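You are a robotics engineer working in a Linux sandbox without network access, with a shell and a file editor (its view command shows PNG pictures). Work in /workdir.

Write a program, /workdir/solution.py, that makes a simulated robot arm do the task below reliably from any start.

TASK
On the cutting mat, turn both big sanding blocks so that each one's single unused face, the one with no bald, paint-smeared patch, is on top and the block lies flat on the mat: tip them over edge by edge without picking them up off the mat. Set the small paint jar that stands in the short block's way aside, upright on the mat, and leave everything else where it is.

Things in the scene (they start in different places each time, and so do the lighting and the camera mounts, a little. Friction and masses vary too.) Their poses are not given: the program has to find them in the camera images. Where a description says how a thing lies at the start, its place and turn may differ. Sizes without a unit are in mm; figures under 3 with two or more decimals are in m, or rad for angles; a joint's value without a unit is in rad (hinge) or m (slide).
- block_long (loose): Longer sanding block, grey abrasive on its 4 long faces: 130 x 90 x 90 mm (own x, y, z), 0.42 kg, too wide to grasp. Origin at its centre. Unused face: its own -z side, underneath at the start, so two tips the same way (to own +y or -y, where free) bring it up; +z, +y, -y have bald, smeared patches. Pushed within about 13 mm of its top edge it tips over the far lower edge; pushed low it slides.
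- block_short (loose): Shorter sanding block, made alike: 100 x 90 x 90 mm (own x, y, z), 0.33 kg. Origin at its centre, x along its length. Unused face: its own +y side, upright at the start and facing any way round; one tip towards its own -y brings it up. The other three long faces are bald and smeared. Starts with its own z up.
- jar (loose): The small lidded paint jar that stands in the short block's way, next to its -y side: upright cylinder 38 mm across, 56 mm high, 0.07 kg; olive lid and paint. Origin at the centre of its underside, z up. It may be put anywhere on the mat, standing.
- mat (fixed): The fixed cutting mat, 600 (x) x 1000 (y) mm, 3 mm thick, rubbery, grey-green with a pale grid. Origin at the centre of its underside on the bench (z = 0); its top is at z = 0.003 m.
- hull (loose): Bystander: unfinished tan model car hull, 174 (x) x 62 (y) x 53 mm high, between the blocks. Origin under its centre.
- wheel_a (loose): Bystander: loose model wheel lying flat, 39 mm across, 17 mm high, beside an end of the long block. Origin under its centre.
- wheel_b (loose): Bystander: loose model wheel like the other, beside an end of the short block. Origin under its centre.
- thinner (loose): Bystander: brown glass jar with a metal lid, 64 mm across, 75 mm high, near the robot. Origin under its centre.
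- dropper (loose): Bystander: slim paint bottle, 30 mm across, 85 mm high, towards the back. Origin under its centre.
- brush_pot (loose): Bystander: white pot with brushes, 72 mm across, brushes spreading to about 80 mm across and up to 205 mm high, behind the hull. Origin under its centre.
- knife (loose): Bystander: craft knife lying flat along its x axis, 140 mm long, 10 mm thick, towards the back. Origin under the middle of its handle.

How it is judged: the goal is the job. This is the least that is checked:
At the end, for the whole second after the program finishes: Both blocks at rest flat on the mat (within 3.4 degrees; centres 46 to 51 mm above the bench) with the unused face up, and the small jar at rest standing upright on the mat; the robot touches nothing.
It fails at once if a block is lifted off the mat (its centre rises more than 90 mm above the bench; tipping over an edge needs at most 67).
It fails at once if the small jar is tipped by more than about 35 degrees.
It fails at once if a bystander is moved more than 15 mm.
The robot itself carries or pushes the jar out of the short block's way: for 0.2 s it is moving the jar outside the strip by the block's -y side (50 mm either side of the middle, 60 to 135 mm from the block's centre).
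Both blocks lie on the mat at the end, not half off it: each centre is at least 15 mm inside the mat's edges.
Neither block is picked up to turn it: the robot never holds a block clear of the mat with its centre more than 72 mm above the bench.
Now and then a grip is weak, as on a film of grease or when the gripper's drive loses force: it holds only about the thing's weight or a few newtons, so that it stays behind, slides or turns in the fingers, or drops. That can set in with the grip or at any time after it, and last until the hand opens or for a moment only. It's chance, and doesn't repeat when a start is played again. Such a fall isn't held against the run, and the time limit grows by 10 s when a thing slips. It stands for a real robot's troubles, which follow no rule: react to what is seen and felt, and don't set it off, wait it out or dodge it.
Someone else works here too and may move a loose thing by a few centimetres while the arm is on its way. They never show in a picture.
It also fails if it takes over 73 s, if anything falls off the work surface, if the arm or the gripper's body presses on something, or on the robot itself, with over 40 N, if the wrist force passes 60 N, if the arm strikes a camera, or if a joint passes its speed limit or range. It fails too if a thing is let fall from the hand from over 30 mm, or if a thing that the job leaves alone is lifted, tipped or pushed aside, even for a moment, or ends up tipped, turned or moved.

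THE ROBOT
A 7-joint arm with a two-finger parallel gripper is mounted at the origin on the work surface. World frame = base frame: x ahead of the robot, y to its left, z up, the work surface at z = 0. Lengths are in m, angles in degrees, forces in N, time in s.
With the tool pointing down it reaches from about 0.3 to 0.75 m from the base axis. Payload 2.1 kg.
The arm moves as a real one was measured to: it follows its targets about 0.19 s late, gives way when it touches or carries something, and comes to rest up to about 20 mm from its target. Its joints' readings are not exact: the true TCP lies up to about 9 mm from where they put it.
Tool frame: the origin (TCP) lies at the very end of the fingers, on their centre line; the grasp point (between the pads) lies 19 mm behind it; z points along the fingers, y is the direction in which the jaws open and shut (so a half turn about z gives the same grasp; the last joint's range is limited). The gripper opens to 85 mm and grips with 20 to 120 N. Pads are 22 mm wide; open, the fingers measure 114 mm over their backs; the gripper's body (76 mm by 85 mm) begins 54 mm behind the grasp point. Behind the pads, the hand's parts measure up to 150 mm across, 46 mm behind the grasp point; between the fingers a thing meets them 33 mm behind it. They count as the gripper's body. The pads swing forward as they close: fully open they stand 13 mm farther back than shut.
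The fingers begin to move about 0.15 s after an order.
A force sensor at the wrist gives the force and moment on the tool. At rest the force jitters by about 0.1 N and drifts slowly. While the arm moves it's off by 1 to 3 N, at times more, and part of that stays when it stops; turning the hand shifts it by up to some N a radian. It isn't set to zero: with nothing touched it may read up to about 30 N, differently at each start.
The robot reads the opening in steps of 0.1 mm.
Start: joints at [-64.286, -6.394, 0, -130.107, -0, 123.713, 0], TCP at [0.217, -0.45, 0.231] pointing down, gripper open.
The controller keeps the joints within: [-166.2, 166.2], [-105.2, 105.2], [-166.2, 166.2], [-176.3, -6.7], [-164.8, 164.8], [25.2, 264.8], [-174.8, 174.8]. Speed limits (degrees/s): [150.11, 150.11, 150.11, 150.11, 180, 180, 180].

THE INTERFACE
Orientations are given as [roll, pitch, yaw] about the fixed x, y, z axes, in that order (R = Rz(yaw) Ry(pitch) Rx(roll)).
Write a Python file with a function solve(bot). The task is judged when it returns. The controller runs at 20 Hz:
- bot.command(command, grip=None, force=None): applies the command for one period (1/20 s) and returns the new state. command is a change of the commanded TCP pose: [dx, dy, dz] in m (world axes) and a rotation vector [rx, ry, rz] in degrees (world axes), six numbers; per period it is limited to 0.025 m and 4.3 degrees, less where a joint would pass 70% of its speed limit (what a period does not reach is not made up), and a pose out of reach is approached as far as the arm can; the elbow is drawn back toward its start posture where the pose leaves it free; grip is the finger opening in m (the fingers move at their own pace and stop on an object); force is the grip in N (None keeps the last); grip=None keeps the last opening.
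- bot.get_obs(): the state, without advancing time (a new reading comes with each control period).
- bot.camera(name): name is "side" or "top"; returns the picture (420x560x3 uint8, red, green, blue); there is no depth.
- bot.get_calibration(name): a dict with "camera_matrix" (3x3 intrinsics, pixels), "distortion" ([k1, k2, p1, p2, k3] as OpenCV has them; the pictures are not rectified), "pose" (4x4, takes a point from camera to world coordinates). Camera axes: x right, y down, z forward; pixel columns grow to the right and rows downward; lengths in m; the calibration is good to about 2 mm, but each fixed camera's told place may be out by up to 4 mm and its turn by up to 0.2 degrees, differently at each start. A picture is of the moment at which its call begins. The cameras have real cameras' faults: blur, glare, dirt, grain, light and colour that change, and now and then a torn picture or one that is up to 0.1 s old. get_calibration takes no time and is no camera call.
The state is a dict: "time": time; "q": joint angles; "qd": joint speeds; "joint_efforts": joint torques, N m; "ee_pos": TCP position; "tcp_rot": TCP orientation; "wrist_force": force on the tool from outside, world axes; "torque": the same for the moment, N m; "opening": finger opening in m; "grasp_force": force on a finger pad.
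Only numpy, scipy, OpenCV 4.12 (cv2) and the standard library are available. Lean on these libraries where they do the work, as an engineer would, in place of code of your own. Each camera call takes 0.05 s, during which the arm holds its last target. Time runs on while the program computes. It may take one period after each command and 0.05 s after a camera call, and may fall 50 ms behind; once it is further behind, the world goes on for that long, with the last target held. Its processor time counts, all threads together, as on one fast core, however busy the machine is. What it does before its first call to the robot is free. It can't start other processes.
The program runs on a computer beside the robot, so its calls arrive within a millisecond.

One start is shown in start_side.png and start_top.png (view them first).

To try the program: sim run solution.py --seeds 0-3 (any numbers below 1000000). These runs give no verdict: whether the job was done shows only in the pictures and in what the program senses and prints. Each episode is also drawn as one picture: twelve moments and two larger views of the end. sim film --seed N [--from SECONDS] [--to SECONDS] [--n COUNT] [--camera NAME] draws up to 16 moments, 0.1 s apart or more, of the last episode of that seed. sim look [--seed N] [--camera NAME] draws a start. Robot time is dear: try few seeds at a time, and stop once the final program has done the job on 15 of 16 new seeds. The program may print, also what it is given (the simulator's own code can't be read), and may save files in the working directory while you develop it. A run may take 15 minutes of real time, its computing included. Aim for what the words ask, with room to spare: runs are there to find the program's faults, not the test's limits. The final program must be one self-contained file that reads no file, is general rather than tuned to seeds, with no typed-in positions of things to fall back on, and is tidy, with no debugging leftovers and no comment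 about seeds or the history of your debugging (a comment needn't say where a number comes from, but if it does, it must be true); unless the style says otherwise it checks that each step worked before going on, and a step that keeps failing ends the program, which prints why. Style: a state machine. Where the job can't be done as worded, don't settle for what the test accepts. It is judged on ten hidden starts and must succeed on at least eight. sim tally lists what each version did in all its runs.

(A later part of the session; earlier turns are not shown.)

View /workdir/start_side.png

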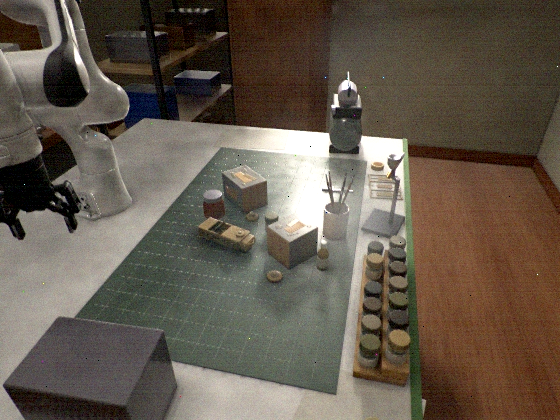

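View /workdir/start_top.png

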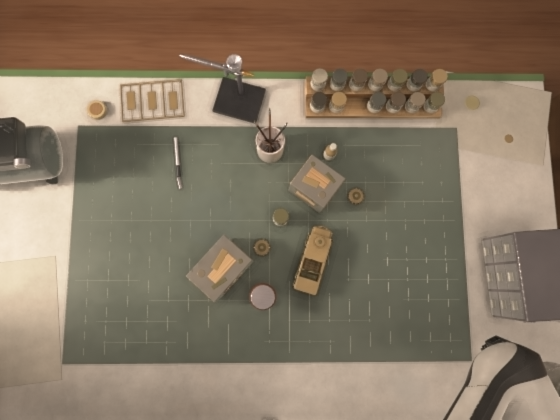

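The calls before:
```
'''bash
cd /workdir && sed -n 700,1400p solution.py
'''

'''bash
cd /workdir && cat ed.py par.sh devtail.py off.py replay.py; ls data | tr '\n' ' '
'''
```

```text
        to_go, choices = np.zeros_like(standing), []
        for options in reversed(stages):
            to_go_at = self.ahead_of(to_go)
            totals = np.array([cost + to_go_at(step) for step, cost in options])
            to_go = totals.min(0)
            choices.insert(0, totals.argmin(0))

        place, block, pushes = np.full(2, self.STEPS), self.block, []
        for options, choice in zip(stages, choices):
            step, cost = options[choice[tuple(place)]]
            if step.any():
                heading = block.pose[2] + np.arctan2(step[1], step[0])
                pushes.append(Push(block, heading, self.STEP * np.abs(step).sum(), options is tip,
                                   float(cost[tuple(place)])))
                place, block = place + step, pushes[-1].result()
        return pushes


def total_cost(pushes):
    return sum(push.cost for push in pushes)


def plan_pushes(blocks, jar, bystanders):
    """All the pushes still to be made, keeping the blocks' order unless the other is better.

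    `jar` is None for as long as it has yet to be set aside anyway.
    """
    def route(block, other):
        if not block.tips_left:
            return []
        ways = [block, block.reversed()] if block.tips_left == 2 else [block]
        return min((Router(way, other, jar, bystanders).route() for way in ways), key=total_cost)

    def in_order(first, second):
        pushes = route(first, second)
        return pushes + route(second, pushes[-1].result() if pushes else first)

    pushes = in_order(*blocks)
    if total_cost(pushes) > 0.5 and all(block.tips_left for block in blocks):
        swapped = in_order(*blocks[::-1])
        if total_cost(swapped) < total_cost(pushes) - 0.3:
            return swapped
    return pushes


@dataclass
class Carry:
    yaw: float
    grip_z: float
    opening: float
    spot: np.ndarray
    lift: float


def plan_carry(jar, blocks, pushes, bystanders, bumped):
    """How to hold the jar and where to stand it.

    The best carry is short, skims the mat and runs along the jaws' axis, so that the pads lead
    the jar by their faces. It goes higher only to pass over things. Grips like those of the
    `bumped` carries, which ran into something, are avoided.
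    """
    footprints = [block.footprint() for block in blocks]
    from_all, from_bulky, from_tall, from_blocks = (
        distance_plan(mask, footprints)
        for mask in (bystanders.all, bystanders.above_wheels(), bystanders.tall, None))
    lifts = [(CARRY_LIFT, from_all, 0.0), (0.025, from_bulky, 0.8), (BLOCK_TOP + 0.015, None, 5.0)]

    def hand_cost(poses, grip_z, opening, from_obstacles):
        parts = []
        if from_obstacles is not None:
            parts.append((from_obstacles, rectangle(0.014, opening / 2 + 0.016)))
            if grip_z + LINK_HEIGHT < BLOCK_TOP:
                parts += [(from_tall, rectangle(0.015, opening / 2 + 0.033)), (from_blocks, HAND_BODY)]
        rooms = [read_plan(plan, placed(points, poses)).min(-1) for plan, points in parts]
        rooms.append(bystanders.from_brushes(placed(HAND_OUTLINE, poses)).min(-1))
        return 4 * shortfall(np.min(rooms, axis=0), 0.016)

    heading, distance = lattice(np.radians(np.arange(0, 360, 10)), np.arange(0.05, 0.28, 0.02)).T
    spots = jar.xy + distance[:, None] * unit(heading)
    from_pushes = read_plan(distance_plan(None, [push.ground() for push in pushes]), spots)
    spot_cost = 2 * distance + 6 * (shortfall(from_pushes - JAR_RADIUS, 0.045)
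                                    + shortfall(read_plan(from_all, spots) - JAR_RADIUS, 0.035)
                                    + shortfall(inside_mat(bystanders.mat, spots) - JAR_RADIUS, 0.04)
                                    + out_of_reach(spots))
    # The two best spots on each heading are tried.
    ranks = np.argsort(spot_cost.reshape(36, -1), axis=1)
    best = (ranks[:, :2] + ranks.shape[1] * np.arange(36)[:, None]).ravel()
    heading, spots, spot_cost = heading[best], spots[best], spot_cost[best]

    lowest, carry = np.inf, None
    for (grip_z, opening, grip_cost), yaw in product(GRIPS, np.radians(np.arange(0, 180, 10))):
        cost = spot_cost + grip_cost + hand_cost(at(jar.xy, yaw), grip_z, opening, from_all)
        cost += 3 * sum(old.grip_z == grip_z and abs(wrap(old.yaw - yaw, np.pi)) < 0.3 for old in bumped)
        cost += hand_cost(at(spots, yaw), grip_z, opening, from_all) + 1.2 * np.cos(heading - yaw) ** 2
        way = at(np.linspace(jar.xy, spots, 9)[1:-1], yaw)
        for lift, from_obstacles, lift_cost in lifts:
            if cost.min() + lift_cost >= lowest:
                break
            total = cost + lift_cost + hand_cost(way, grip_z, opening, from_obstacles).max(0)
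            if total.min() < lowest:
                lowest, carry = total.min(), Carry(yaw, grip_z, opening, spots[total.argmin()], lift)
    return carry


def plan_viewpoint(cameras, things, bystanders, start, then):
    """A place for the hand, on its way from `start` to `then`, that leaves the things in view."""
    around = np.vstack([[0, 0], unit(np.arange(8) * np.pi / 4)])
    points = np.vstack([at(thing.xy + (0.04 + np.linalg.norm(thing.shape.corners[0])) * around,
                           thing.shape.height) for thing in things])
    pixels = [camera.project(points)[:, None] for camera in cameras]

    def cost(xy):
        total = np.linalg.norm(xy - start) + np.linalg.norm(xy - then)
        for camera, targets, weight in zip(cameras, pixels, (1.0, 0.02)):
            centres, radii = camera.arm_circles(at(xy, OVER_THINGS_Z), np.arctan2(xy[1], xy[0]))
            total += weight * np.any(np.linalg.norm(targets - centres, axis=-1) < radii + 3, axis=1).sum()
        return total
    radius, bearing = lattice(np.arange(0.32, 0.63, 0.06), np.radians(span(64, 8))).T
    places = radius[:, None] * unit(bearing)
    return min(places[(bystanders.from_brushes(places) > 0.13) & (np.abs(places[:, 1]) < 0.43)], key=cost)


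# --------------------------------------------------------------------------------------- arm

class Drive:
    """A model of the joints: how fast they may go, and how far friction holds the tool back."""
    LINKS = [(0, 0.333, 0), (0, 0, -1), (0, 0.316, 1), (0.0825, 0, 1), (-0.0825, 0.384, -1),
             (0, 0, 1), (0.088, 0, 1)]       # offset, length and twist in quarter turns
    TO_FLANGE = 0.107
    FLANGE_STIFFNESS = np.array([750, 750, 750, 15, 15, 15])
    JOINT_STIFFNESS = np.diag([40, 30, 50, 25, 35, 25, 10])
    FRICTION = np.array([1.0, 1.6, 0.2, 1.15, 0.7, 0.7, 0.3])
    VISCOSITY = np.array([0, 0.3, 0, 6.0, 0.2, 1.0, 0])
    TOP_SPEEDS = 0.58 * np.radians([150, 150, 150, 150, 180, 180, 180])

    def __init__(self):
        self.senses = np.zeros(7)            # the way each joint last turned, -1 to 1
        self.jacobian = self.inverse = self.stiffness = None

    def jacobians(self, angles):
        """The Jacobians of the flange and of the TCP."""
        rotation, origin, origins, axes = np.eye(3), np.zeros(3), [], []
        for (offset, length, twist), angle in zip(self.LINKS, angles):
            twisted = rotation @ cv2.Rodrigues(np.array([twist * np.pi / 2, 0, 0]))[0]
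            origin = origin + offset * rotation[:, 0] + length * twisted[:, 2]
            rotation = twisted @ cv2.Rodrigues(np.array([0, 0, angle]))[0]
            origins.append(origin)
            axes.append(rotation[:, 2])
        return [np.hstack([np.cross(axes, origin + length * axes[-1] - origins), axes]).T
                for length in (self.TO_FLANGE, TOOL_LENGTH)]

    def set_angles(self, angles):
        flange, self.jacobian = self.jacobians(angles)
        self.inverse = np.linalg.pinv(self.jacobian, 0.01)
        self.stiffness = flange.T * self.FLANGE_STIFFNESS @ flange + self.JOINT_STIFFNESS

    def drag(self, twist, period):
        """The shortfall in position and rotation while the tool moves at `twist`."""
        speeds = self.inverse @ twist
        self.senses = np.clip(self.senses + speeds * period / 0.0006, -1, 1)
        torques = self.FRICTION * self.senses + self.VISCOSITY * speeds
        return self.jacobian @ np.linalg.solve(self.stiffness, torques)

    def limited(self, change, period):
        """A change of pose, shortened to what the controller will carry out in full."""
        excess = max(np.linalg.norm(change[:3]) / 0.0245, np.linalg.norm(change[3:]) / np.radians(4.25),
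                     np.max(np.abs(self.inverse @ change) / (self.TOP_SPEEDS * period)))
        return change / max(excess, 1)


class Arm:
    """Leads the tool along paths, making up for the arm's lag, sag and friction.

    The tool's attitude is three angles: its lean from straight down as a rotation about the
    world's x and y, and its yaw.
    """
    PERIOD = 0.05
    LAG_PERIODS = 3
    SPEED_LEAD, ACCELERATION_LEAD = 0.06, 0.01
    GAIN, TRIM_GAIN, DAMPING = 0.7, 1.6, 0.08
    TURN_SPEED, ELBOW_SPEED = np.radians(72), np.radians(55)

    def __init__(self, bot):
        self.bot, self.drive = bot, Drive()
        self.state = bot.get_obs()
        self.sent, self.sent_rotation = self.position, self.rotation
        self.goal, self.attitude = self.position, np.radians([0, 0, self.state["tcp_rot"][2]])
        self.recent = deque([(self.goal, self.attitude)] * self.LAG_PERIODS, self.LAG_PERIODS)
        self.forces = deque([self.force], 4)
        self.error, self.trim, self.turn_trim = np.zeros((3, 3))
        self.opening = self.state["opening"]

    @property
    def position(self):
        return np.array(self.state["ee_pos"])

    @property
    def rotation(self):
        return Rotation.from_euler("xyz", self.state["tcp_rot"], degrees=True)

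    @property
    def force(self):
        return np.array(self.state["wrist_force"])

    @property
    def yaw(self):
        return self.attitude[2]

    def tare(self):
        return np.mean(self.forces, axis=0)

    @staticmethod
    def rotation_for(attitude):
        return Rotation.from_rotvec(attitude * [1, 1, 0]) * Rotation.from_euler("xz", [np.pi, attitude[2]])

    def step(self, goal, attitude):
        """One period towards a goal. Errors are taken against the goal that is due by now."""
        (due, due_attitude), (before_last, _), (last, last_attitude) = self.recent
        self.goal, self.attitude = goal, attitude
        self.recent.append((goal, attitude))
        twist = np.r_[goal - last, attitude - last_attitude] / self.PERIOD
        self.drive.set_angles(np.radians(self.state["q"]))
        drag = self.drive.drag(twist, self.PERIOD)
        acceleration = (goal - 2 * last + before_last) / self.PERIOD ** 2
        lead = self.SPEED_LEAD * twist[:3] + self.ACCELERATION_LEAD * acceleration + drag[:3]

        error = np.clip(due - self.position, -0.015, 0.015)
        correction = self.GAIN * error + self.DAMPING * (error - self.error) / self.PERIOD
        self.error = error
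        self.trim = np.clip(self.trim + self.TRIM_GAIN * self.PERIOD * error, -0.08, 0.08)
        turn_error = (self.rotation_for(due_attitude) * self.rotation.inv()).as_rotvec()
        self.turn_trim = np.clip(self.turn_trim + 0.7 * self.PERIOD * turn_error, -0.2, 0.2)

        wanted = Rotation.from_rotvec(self.turn_trim + drag[3:]) * self.rotation_for(attitude)
        change = np.r_[goal + lead + correction + self.trim - self.sent,
                       (wanted * self.sent_rotation.inv()).as_rotvec()]
        move, turn = np.split(self.drive.limited(change, self.PERIOD), 2)
        self.sent, self.sent_rotation = self.sent + move, Rotation.from_rotvec(turn) * self.sent_rotation
        self.state = self.bot.command([*move, *np.degrees(turn)], self.opening, GRIP_FORCE)
        self.forces.append(self.force)

    def stop(self):
        """Give up the rest of a path and stay where the tool is."""
        self.goal, self.error = self.position, np.zeros(3)
        self.recent.extend([(self.goal, self.attitude)] * self.LAG_PERIODS)

    def hold(self, seconds):
        for _ in range(round(seconds / self.PERIOD)):
            self.step(self.goal, self.attitude)

    def schedule(self, path, speed, attitude):
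        """Goal and attitude for each period along a polyline that starts at the present goal."""
        path = np.vstack([self.goal, path])
        length = np.r_[0, np.cumsum(np.linalg.norm(np.diff(path, axis=0), axis=1) + 1e-9)]

        def poses_at(shares):
            goals = np.transpose([np.interp(shares * length[-1], length, axis) for axis in path.T])
            return goals, self.attitude + np.outer(shares, attitude - self.attitude)

        # Near full stretch the elbow, not the tool, sets the pace.
        shares = np.linspace(0, 1, 30)
        goals, attitudes = poses_at(shares)
        wrist, elbow = wrist_and_elbow(goals + Rotation.from_rotvec(attitudes * [1, 1, 0]).apply(TOOL_LENGTH * UP))
        bend = np.arctan2(np.linalg.norm(np.cross(elbow - SHOULDER, wrist - elbow), axis=1),
                          np.sum((elbow - SHOULDER) * (wrist - elbow), axis=1))
        piece = max(length[-1] / speed, np.linalg.norm(attitude - self.attitude) / self.TURN_SPEED) * shares[1]
        times = np.r_[0, np.cumsum(np.maximum(piece, np.abs(np.diff(bend)) / self.ELBOW_SPEED))]

        pace = np.ones(int(times[-1] / self.PERIOD) + 1)
        for ramp in (7 if speed > 0.2 else 3, 3):
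            pace = np.convolve(pace, np.ones(ramp))
        goals, attitudes = poses_at(np.interp(np.cumsum(pace) / pace.sum() * times[-1], times, shares))
        goals[:-1] = ndimage.gaussian_filter1d(goals, 1.0, axis=0, mode="nearest")[:-1]
        return list(zip(goals, attitudes))

    def follow(self, path, speed, attitude=None, limit=15.0, settle=None, watch=None):
        """Follow a polyline from the present goal, and wait to be within `settle` of its end.

        A force change of more than `limit` stops the arm; `watch` is called every period.
        """
        poses = self.schedule(path, speed, self.attitude if attitude is None else attitude)
        unloaded = self.tare()
        for index, pose in enumerate(poses + poses[-1:] * (20 if settle else 0)):
            previous = self.position
            self.step(*pose)
            if np.linalg.norm(self.force - unloaded) > limit:
                self.stop()
                raise Setback("the hand met something")
            if watch:
                watch()
            if (index >= len(poses) and np.linalg.norm(self.position - self.goal) < settle
                    and np.linalg.norm(self.position - previous) < settle / 3):
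                return
        if settle and np.linalg.norm(self.position - self.goal) > 0.012:
            raise Setback("the hand did not get to its place")

    def go_to_height(self, z, speed, **options):
        self.follow([at(self.goal[:2], z)], speed, **options)

    def feel(self, direction, distance, speed, threshold):
        """Creep on until something pushes back; where the tool then was, or None."""
        start, unloaded = self.goal, self.tare()
        for count in range(1, int(distance / speed / self.PERIOD) + 12):
            self.step(self.goal + direction * speed * self.PERIOD * min(count / 3, 1), self.attitude)
            if (unloaded - self.force) @ direction > threshold:
                return self.position
            if (self.position - start) @ direction > distance:
                break
        return None

    def travel(self, xy, z, bystanders, yaw=None, settle=0.005):
        """Swing about the base, above everything on the way, to a new place.

        `yaw` counts modulo a half turn; without one, the last joint stays as it is.
        """
        ends = np.array([self.goal[:2], xy])
        bearings = np.arctan2(ends[:, 1], ends[:, 0])
        if yaw is None:
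            yaw = self.yaw + bearings[1] - bearings[0]
        else:
            choices = bearings[1] + wrap(yaw - bearings[1], np.pi) + np.array([-np.pi, 0, np.pi])
            choices = choices[np.abs(choices - bearings[1]) < np.radians(135)]
            yaw = choices[np.abs(choices - self.yaw).argmin()]

        # The way bends inwards to pass the brushes, and failing that goes over them.
        for inwards, height in ((0, OVER_THINGS_Z), (0.05, OVER_THINGS_Z), (0.1, OVER_THINGS_Z), (0, OVER_POT_Z)):
            radii = np.linspace(*np.linalg.norm(ends, axis=1), 15) - inwards * np.sin(np.linspace(0, np.pi, 15))
            way = radii[:, None] * unit(np.linspace(*bearings, len(radii)))
            hand = placed(HAND_OUTLINE, at(way, np.linspace(self.yaw, yaw, len(way))))
            room = bystanders.from_brushes(hand).min(1)
            if room.min() >= min(0.03, room[0] - 0.002, room[-1] - 0.002):
                break
        if self.goal[2] < height - 0.01:
            self.go_to_height(height, 0.2)
        self.follow(at(way, np.linspace(self.goal[2], height, len(way))), 0.33, np.array([0, 0, yaw]),
                    settle=None if z < height == OVER_THINGS_Z else settle)
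        if z < height:
            self.go_to_height(z, 0.15, settle=settle)


# ----------------------------------------------------------------------------- state machine

class State(Enum):
    SURVEY = auto()
    CHOOSE = auto()
    REACH_JAR = auto()
    GRASP_JAR = auto()
    CARRY_JAR = auto()
    SET_DOWN_JAR = auto()
    FEEL_TOP = auto()
    GET_BEHIND = auto()
    TIP = auto()
    SLIDE = auto()
    BACK_OFF = auto()
    LOOK = auto()
    FINAL_CHECK = auto()
    DONE = auto()


class Job:
    """Each state is the method of the same name, and returns the next state.

    Every action ends in BACK_OFF and LOOK, so CHOOSE always works from what has been seen.
    """
    AFTER_SETBACK = {State.SURVEY: State.SURVEY, State.CARRY_JAR: State.SET_DOWN_JAR}

    def __init__(self, bot):
        self.bot, self.arm = bot, Arm(bot)
        self.cameras = [Camera(bot, "top"), Camera(bot, "side")]
        self.views = None             # from the last full look
        self.bystanders = None
        self.blocks, self.jar = [], None
        self.target = None            # the thing in work
        self.pushes, self.carry = [], None
        self.bumped = []              # carries on which the hand did not get down around the jar
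        self.push_made = None         # a push whose result has not been seen yet
        self.jar_aside = False
        self.top_touch = None         # the arm's reading with the fingertips on the target block's top
        self.tries = Counter()

    def run(self):
        state = State.SURVEY
        while state is not State.DONE:
            try:
                state = getattr(self, state.name.lower())()
            except Setback as setback:
                self.report(f"{state.name}: {setback}")
                self.count_try(state, f"{state.name} keeps failing: {setback}")
                state = self.AFTER_SETBACK.get(state, State.BACK_OFF)

    def report(self, text):
        print(f"{self.bot.get_obs()['time']:5.1f} s  {text}")

    def count_try(self, key, complaint):
        self.tries[key] += 1
        if self.tries[key] > MAX_TRIES:
            raise Failure(complaint)

    @property
    def things(self):
        return self.blocks + [self.jar]

    def take_views(self, *counts):
        return [View(camera, count, self.arm.position, self.arm.yaw)
                for camera, count in zip(self.cameras, counts)]

    def check_unmoved(self, thing):
        """A last glance past the hand, in case somebody has moved the thing meanwhile."""
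        glance = View(self.cameras[1], 4, self.arm.position, self.arm.yaw)
        if change_near(thing, self.views[1], glance) > MOVED_CHANGE:
            self.tries["glance", thing.name] += 1
            if self.tries["glance", thing.name] <= 2:
                raise Setback(f"the {thing.name} seems to have moved")

    def holds_jar(self):
        return abs(self.arm.state["opening"] - 2 * JAR_RADIUS) < 0.006

    def check_held(self):
        if not self.holds_jar():
            self.arm.stop()
            raise Setback("the jar is not squarely between the pads")

    def survey(self):
        self.views = top, side = self.take_views(8, 4)
        mat = find_mat(top)
        long_block, short_block = find_blocks(top, mat)
        self.blocks, self.jar = [short_block, long_block], find_jar(top, short_block)
        align_camera(side, self.blocks)
        self.bystanders = Bystanders(mat, self.views, self.things)
        return State.CHOOSE

    def choose(self):
        self.pushes = plan_pushes(self.blocks, self.jar if self.jar_aside else None, self.bystanders)
        if not self.pushes:
            return State.FINAL_CHECK
        push = self.pushes[0]
        if not self.jar_aside or read_plan(distance_plan(None, [push.ground()]), self.jar.xy) < JAR_RADIUS + 0.01:
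            self.target = self.jar
            self.count_try("jar", "the jar cannot be got out of the way")
            self.carry = plan_carry(self.jar, self.blocks, self.pushes, self.bystanders, self.bumped)
            return State.REACH_JAR

        if push.block.name != self.blocks[0].name:
            self.top_touch = None
        self.blocks.sort(key=lambda block: block.name != push.block.name)
        self.target = block = self.blocks[0]
        block.pose = push.block.pose
        if push.cost > Router.COLLISION_COST:
            raise Setback(f"there is no room to turn the {block.name} without disturbing something")
        self.count_try((block.name, block.tips_left, push.tips),
                       f"the {block.name} will not {'tip' if push.tips else 'slide clear'}")
        push.choose_stance(self.bystanders)
        # The arm's height error is felt afresh unless it was felt close by. A hand that has to
        # lean clear of the brushes starts from above the block in any case.
        felt_nearby = self.top_touch is not None and np.linalg.norm(self.top_touch[:2] - block.xy) < 0.13
        return State.FEEL_TOP if push.tips and (push.lean or not felt_nearby) else State.GET_BEHIND

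    def reach_jar(self):
        arm, carry = self.arm, self.carry
        arm.opening = carry.opening
        arm.travel(self.jar.xy, BLOCK_TOP + 0.015, self.bystanders, carry.yaw)
        self.check_unmoved(self.jar)
        try:
            arm.go_to_height(carry.grip_z, 0.07, limit=5.0, settle=0.002)
        except Setback:
            self.bumped.append(carry)
            raise
        return State.GRASP_JAR

    def grasp_jar(self):
        arm = self.arm
        # Closing in small steps centres the jar gently.
        while arm.opening > 2 * JAR_RADIUS - 0.012:
            arm.opening -= 0.003
            arm.hold(arm.PERIOD)
        arm.hold(0.3)
        self.check_held()
        return State.CARRY_JAR

    def carry_jar(self):
        arm, carry = self.arm, self.carry
        arm.go_to_height(carry.grip_z + carry.lift, 0.08, settle=0.005, watch=self.check_held)
        arm.follow([at(carry.spot, arm.goal[2])], 0.11, limit=8.0, settle=0.004, watch=self.check_held)
        self.jar_aside = True
        return State.SET_DOWN_JAR

    def set_down_jar(self):
        arm, carry = self.arm, self.carry
        self.jar.pose = at(arm.position[:2], 0.0)
        if self.holds_jar():
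            if carry.lift > CARRY_LIFT:
                arm.go_to_height(carry.grip_z + CARRY_LIFT, 0.07, limit=6.0, settle=0.003)
            arm.feel(-UP, arm.goal[2] - carry.grip_z + 0.005, 0.025, 2.0)
            arm.stop()
        return State.BACK_OFF

    def feel_top(self):
        arm, push = self.arm, self.pushes[0]
        arm.opening = push.opening
        arm.travel(push.hand_pose(-0.05)[:2], BLOCK_TOP + 0.016, self.bystanders, push.heading)
        self.top_touch = arm.feel(-UP, 0.030, 0.028, 3.0)
        arm.stop()
        if self.top_touch is None:
            raise Setback(f"the top of the {push.block.name} is not where it was seen")
        arm.go_to_height(self.top_touch[2] + 0.016, 0.1, limit=40.0, settle=0.008)
        return State.GET_BEHIND

    def get_behind(self):
        arm, push = self.arm, self.pushes[0]
        hand = push.hand_pose(PUSH_GAP)
        arm.opening = push.opening
        if arm.goal[2] > OVER_THINGS_Z - 0.01:
            arm.travel(hand[:2], BLOCK_TOP + 0.016, self.bystanders, push.heading)
        if push.lean or np.linalg.norm(arm.goal[:2] - hand[:2]) > 0.001:
            attitude = at(push.lean * unit(push.heading - np.pi / 2), arm.yaw)
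            arm.follow([at(hand[:2], arm.goal[2])], 0.13, attitude, settle=0.005)
        self.check_unmoved(self.target)
        if not push.tips:
            arm.go_to_height(SLIDE_Z, 0.06, limit=6.0, settle=0.002)
            return State.SLIDE
        fingers = placed(rectangle(PAD_HALF_WIDTH, push.opening / 2 + 0.012), hand)
        over_tall = read_plan(distance_plan(self.bystanders.tall), fingers).min() < 0.01
        depth = SHALLOW_TIP_DEPTH if over_tall else TIP_DEPTH
        arm.go_to_height(self.top_touch[2] - depth, 0.05, limit=5.0, settle=0.002)
        return State.TIP

    def feel_face(self):
        """Creep up to the block's near face, and return where the fingers met it."""
        self.push_made = self.pushes[0]
        touch = self.arm.feel(at(self.push_made.direction, 0.0), PUSH_GAP + 0.014, 0.025, 1.2)
        # A light block can give way too easily to be felt; by now it lies against the fingers.
        return self.arm.position if touch is None else touch

    def tip(self):
        arm, ahead = self.arm, at(self.pushes[0].direction, 0.0)
        touch = self.feel_face()
        # The fingertips are led a little inside the face's own arc, to keep them below its edge.
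        height = SIDE - TIP_DEPTH - 0.004
        pivot = at(touch[:2], self.top_touch[2] - SIDE) + (SIDE + 0.002) * ahead
        tilt = np.linspace(0.08, RELEASE_TILT, 20)[:, None]
        arc = (pivot + ahead * (height * np.sin(tilt) - SIDE * np.cos(tilt))
               + UP * (height * np.cos(tilt) + SIDE * np.sin(tilt)))
        arc[:, 2] = np.maximum(arc[:, 2], arm.goal[2])
        arm.follow(arc, 0.075, limit=22.0)
        arm.hold(0.2)
        return State.BACK_OFF

    def slide(self):
        arm, push = self.arm, self.pushes[0]
        end = self.feel_face() + at(push.distance * push.direction, 0.0)
        arm.follow([at(end[:2], SLIDE_Z)], 0.07, limit=12.0, settle=0.002)
        return State.BACK_OFF

    def back_off(self):
        """Let go of the jar or draw back from a block, and rise."""
        arm = self.arm
        if self.target is self.jar and arm.opening < self.carry.opening:
            arm.opening = self.carry.opening
            arm.hold(0.5)
        elif self.push_made and arm.goal[2] < BLOCK_TOP:
            arm.follow([arm.goal - at(0.012 * self.push_made.direction, 0.0)], 0.1, limit=45.0)
        arm.go_to_height(max(arm.goal[2], OVER_THINGS_Z), 0.15, limit=45.0)
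        return State.LOOK

    def look(self):
        """Move out of the cameras' way and find the things again."""
        arm, made = self.arm, self.push_made
        upcoming = [push.block for push in self.pushes if push is not made][:1]
        wanted = [self.target] + ([made.result()] if made else []) + (upcoming or self.things)
        then = upcoming[0].xy if upcoming else arm.goal[:2]
        place = plan_viewpoint(self.cameras, wanted, self.bystanders, arm.goal[:2], then)
        arm.travel(place, OVER_THINGS_Z, self.bystanders, settle=0.012)
        self.views = top, _ = self.take_views(5, 4)
        for thing in self.things:
            if thing is self.target or top.shows(thing):
                self.find_again(top, thing)
        self.bystanders.update(self.views, self.things)
        return State.CHOOSE

    def find_again(self, top, thing):
        """Update a thing's pose, and count its tip if it has gone over."""
        made = self.push_made if thing is self.target else None
        if thing is self.jar:
            pose, match = fit_jar(top, thing.shape, thing.xy, 0.07)
        elif made:
            guess = thing.moved(0.6 * made.distance * made.direction)
            pose, match = fit_block(top, thing.shape, guess.pose, 0.6 * made.distance + 0.025, 0.36)
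        else:
            pose, match = fit_block(top, thing.shape, thing.pose, 0.06, 0.36)
        if match < MIN_MATCH:
            if thing is self.target:
                raise Setback(f"cannot make out the {thing.name}")
            return
        if made:
            advance = (pose[:2] - thing.xy) @ made.direction
            if not made.tips:
                self.report(f"the {thing.name} slid {advance * 1000:.0f} mm")
            elif advance > 0.7 * SIDE:
                thing.tips_left -= 1
                self.report(f"the {thing.name} went over")
            else:
                self.top_touch = None
                self.report(f"the {thing.name} did not go over")
            self.push_made = None
        elif np.linalg.norm(pose[:2] - thing.xy) > 0.015:
            self.bumped.clear()
            self.report(f"the {thing.name} has moved")
        thing.pose = pose

    def final_check(self):
        for block in self.blocks:
            if wear(self.views[0], block) > WORN_CONTRAST:
                raise Failure(f"the {block.name} shows a worn face on top")
        for thing in self.things:
            if inside_mat(self.bystanders.mat, thing.xy) < 0.02:
                raise Failure(f"the {thing.name} is too near the mat's edge")
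        self.report("both unused faces are up and the jar stands aside")
        return State.DONE


def solve(bot):
    try:
        Job(bot).run()
    except Failure as failure:
        print(f"Stopped: {failure}")
```

```text
s=open('solution.py').read()
def rep(a,b):
    global s
    assert s.count(a)==1,(a,s.count(a)); s=s.replace(a,b)
def between(a,b,new):
    global s
    i=s.index(a);j=s.index(b,i);s=s[:i]+new+s[j:]
def save(): open('solution.py','w').write(s)
echo "$@" | tr ' ' '\n' | xargs -P4 -I{} bash dev.sh {} >/dev/null; for s in "$@"; do cat data/out_$s.txt; done

# ---- development logging, appended to a copy of the solution
import pickle as _pk
_solve=solve
_LOG={'steps':[],'views':[],'ev':[]}
def _wrap(name,fmt):
    f=globals()[name]
    def g(*a,**k):
        r=f(*a,**k); print('        ',name,fmt(a,r)); return r
    globals()[name]=g
np.set_printoptions(precision=3,suppress=True)
_wrap('change_near',lambda a,r:'%s %.2f'%(a[0].name,r))
_wrap('wear',lambda a,r:'%s %.2f'%(a[1].name,r))
_feel=Arm.feel
def _f(s,d,*a):
    p=s.goal.copy(); r=_feel(s,d,*a); print('         feel','down' if d[2] else 'ahead',None if r is None else ('z=%.1f'%(r[2]*1000) if d[2] else 'err=%.1f'%(((r-p)@d-PUSH_GAP)*1000)),'open %.1f'%(s.state['opening']*1000)); return r
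Arm.feel=_f
_fa=Job.find_again
def _g(s,top,t,*a):
    p=t.pose.copy(); r=_fa(s,top,t,*a); d=t.pose-p
    if np.hypot(*d[:2])>.004: print('         moved',t.name,'ahead %.0f side %.0f turn %.1f'%(d[:2]@t.ahead*1000,d[:2]@unit(t.pose[2])*1000,np.degrees(d[2])),t.pose)
    return r
Job.find_again=_g
_cur=['']
for _s in State:
    if _s is not State.DONE:
        def _mk(f,n):
            def h(s):
                _cur[0]=n;_LOG['ev'].append((s.arm.bot.get_obs()['time'],n,s.things if s.jar is None else [t.pose.copy() for t in s.things]));return f(s)
            return h
        setattr(Job,_s.name.lower(),_mk(getattr(Job,_s.name.lower()),_s.name))
_wrap('plan_pushes',lambda a,r:' '.join('%s%s:%.1f'%(p.block.name[0],'T' if p.tips else 'S%d'%round(p.distance*1000),p.cost) for p in r))
_st=Arm.step
def _h(s,*a):
    _st(s,*a);_LOG['steps'].append(dict(s.state,goal=s.goal,sent=s.sent,st=_cur[0]))
    if s.state['time']>71.5 and not _LOG.get('d'): _LOG['d']=1;_pk.dump(_LOG,open('data/run_SEED.pkl','wb'))
Arm.step=_h
def solve(bot):
    class B:
        command=staticmethod(bot.command);get_obs=staticmethod(bot.get_obs);get_calibration=staticmethod(bot.get_calibration)
        def camera(s,n):
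            im=bot.camera(n);o=bot.get_obs();_LOG['views'].append((n,o,im,_cur[0]));return im
    try:_solve(B())
    finally:
        print(' '.join('%s@%.1f'%(n[:7].lower(),t) for t,n,_ in _LOG['ev'] if n!='CHOOSE'))
        for n in('top','side'):_LOG[n+'_cal']=bot.get_calibration(n)
        _pk.dump(_LOG,open('data/run_SEED.pkl','wb'))
import pickle,time,sys,glob
from solution import *
class Fake:
    def __init__(s,d): s.d=d; s.i=0
    def get_calibration(s,n): return s.d[n+'_cal']
    def get_obs(s): return s.d['obs']
    def camera(s,n): s.i+=1; return s.d[n][s.i%len(s.d[n])]
def px(p): return np.rint(((np.array(GRID_SHAPE)-1)-(p-GRID_ORIGIN)/CELL)[...,::-1]).astype('int32')
def drawplan(j,img):
    top=j.views[0]
    im=top.plan(np.clip(img*130./np.median(img[130:350,90:450]),0,255).astype('uint8'),MAT_Z)[::-1,::-1,::-1].copy()
    for m,c in((j.bystanders.all,(0,255,255)),(j.bystanders.tall,(0,0,255))):
        cv2.drawContours(im,cv2.findContours(m[::-1,::-1].astype('uint8'),1,1)[0],-1,c)
    cv2.circle(im,px(j.bystanders.pot.xy).tolist(),17,(255,0,255))
    for t in j.things: cv2.polylines(im,[px(t.footprint())],True,(255,0,0))
    for b in j.pushes: cv2.polylines(im,[px(b.result().footprint())],True,(255,255,255) if b.tips else (0,128,255));cv2.arrowedLine(im,px(b.block.xy).tolist(),px(b.result().xy).tolist(),(0,0,0))
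    c=j.carry
    cv2.circle(im,px(c.spot).tolist(),8,(0,255,0) if c.lift<.05 else (0,0,255),2)
    for p in (j.jar.xy,c.spot): cv2.polylines(im,[px(placed(np.array([[1,1],[-1,1],[-1,-1],[1,-1]])*[.02,.075],at(p,c.yaw)))],True,(0,255,0))
    return im[25:300,45:475]
if __name__=='__main__':
  ims=[]
  np.set_printoptions(precision=3,suppress=True,linewidth=200)
  a=int(sys.argv[1]);
  for s in range(a,a+20):
    d=pickle.load(open(f'data/s{s}.pkl','rb'));j=Job(Fake(d));t0=time.time()
    j.survey();t1=time.time();j.choose();t2=time.time()
    print(s,'%.2f %.2f'%(t1-t0,t2-t1),' '.join('%s%s:%.1f'%(p.block.name[0],'T' if p.tips else 'S%d'%round(p.distance*1000),p.cost) for p in j.pushes),'jar %.2f'%fit_jar(j.views[0],j.jar.shape,j.jar.xy,.005)[1],j.carry.grip_z,j.carry.opening,j.carry.lift)
    im=drawplan(j,np.mean(d['top'],0)).copy();cv2.putText(im,str(s),(5,25),0,1,(0,0,255),2);ims.append(im)
  cv2.imwrite(f'pics/m{a//20}.png',np.vstack([np.hstack(ims[i:i+4]) for i in range(0,20,4)]))
from off import *
from itertools import groupby
def looks(L):
    out=[]
    for st,g in groupby(L['views'],key=lambda v:v[3]):
        g=list(g)
        while st in('SURVEY','LOOK') and g:
            n=8 if st=='SURVEY' else 5
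            out.append(dict(top=[v[2] for v in g[:n]],side=[v[2] for v in g[n:n+4]],obs=g[0][1],top_cal=L['top_cal'],side_cal=L['side_cal']));g=g[n+4:]
    return out
if __name__=='__main__':
  ims=[]
  for s in sys.argv[1:]:
    L=pickle.load(open(f'data/run_{s}.pkl','rb'));D=looks(L);b=Fake(D[0]);j=Job(b);j.survey();j.choose()
    for d in D:
        b.d=d;j.arm=Arm(b);j.views=j.take_views(len(d['top']),4);t=d['obs']['time']
        ev=[e for e in L['ev'] if e[0]>t and e[1]=='CHOOSE']
        if not ev: continue
        P=ev[0][2]
        if d is not D[0]:
            j.jar.pose=P[2]
            for p in P[:2]:
                max(j.blocks,key=lambda k:j.views[0].outline_match(k.shape,p[None],1.)[0][0]).pose=p
            j.bystanders.update(j.views,j.things);j.pushes=[]
        im=drawplan(j,np.mean(d['top'],0)).copy();cv2.putText(im,'%s %.0f'%(s,t),(5,25),0,.7,(0,0,255),2);ims.append(im)
  while len(ims)%3:ims.append(ims[0]*0)
  cv2.imwrite('pics/r.png',cv2.resize(np.vstack([np.hstack(ims[i:i+3]) for i in range(0,len(ims),3)]),None,fx=1.5,fy=1.5))
dyn.pkl o0.txt o20.txt o40.txt out_0.txt out_1.txt out_100.txt out_101.txt out_102.txt out_103.txt out_11.txt out_18.txt out_19.txt out_2.txt out_20.txt out_25.txt out_34.txt out_40.txt out_8.txt run_0.pkl run_1.pkl run_100.pkl run_101.pkl run_102.pkl run_103.pkl run_11.pkl run_18.pkl run_19.pkl run_2.pkl run_20.pkl run_25.pkl run_34.pkl run_40.pkl run_8.pkl s0.pkl s1.pkl s10.pkl s100.pkl s101.pkl s102.pkl s103.pkl s11.pkl s12.pkl s13.pkl s14.pkl s15.pkl s16.pkl s17.pkl s18.pkl s19.pkl s2.pkl s20.pkl s21.pkl s22.pkl s23.pkl s24.pkl s25.pkl s26.pkl s27.pkl s28.pkl s29.pkl s3.pkl s30.pkl s31.pkl s32.pkl s33.pkl s34.pkl s35.pkl s36.pkl s37.pkl s38.pkl s39.pkl s4.pkl s40.pkl s41.pkl s42.pkl s43.pkl s44.pkl s45.pkl s46.pkl s47.pkl s48.pkl s49.pkl s5.pkl s50.pkl s51.pkl s52.pkl s53.pkl s54.pkl s55.pkl s56.pkl s57.pkl s58.pkl s59.pkl s6.pkl s7.pkl s8.pkl s9.pkl
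```

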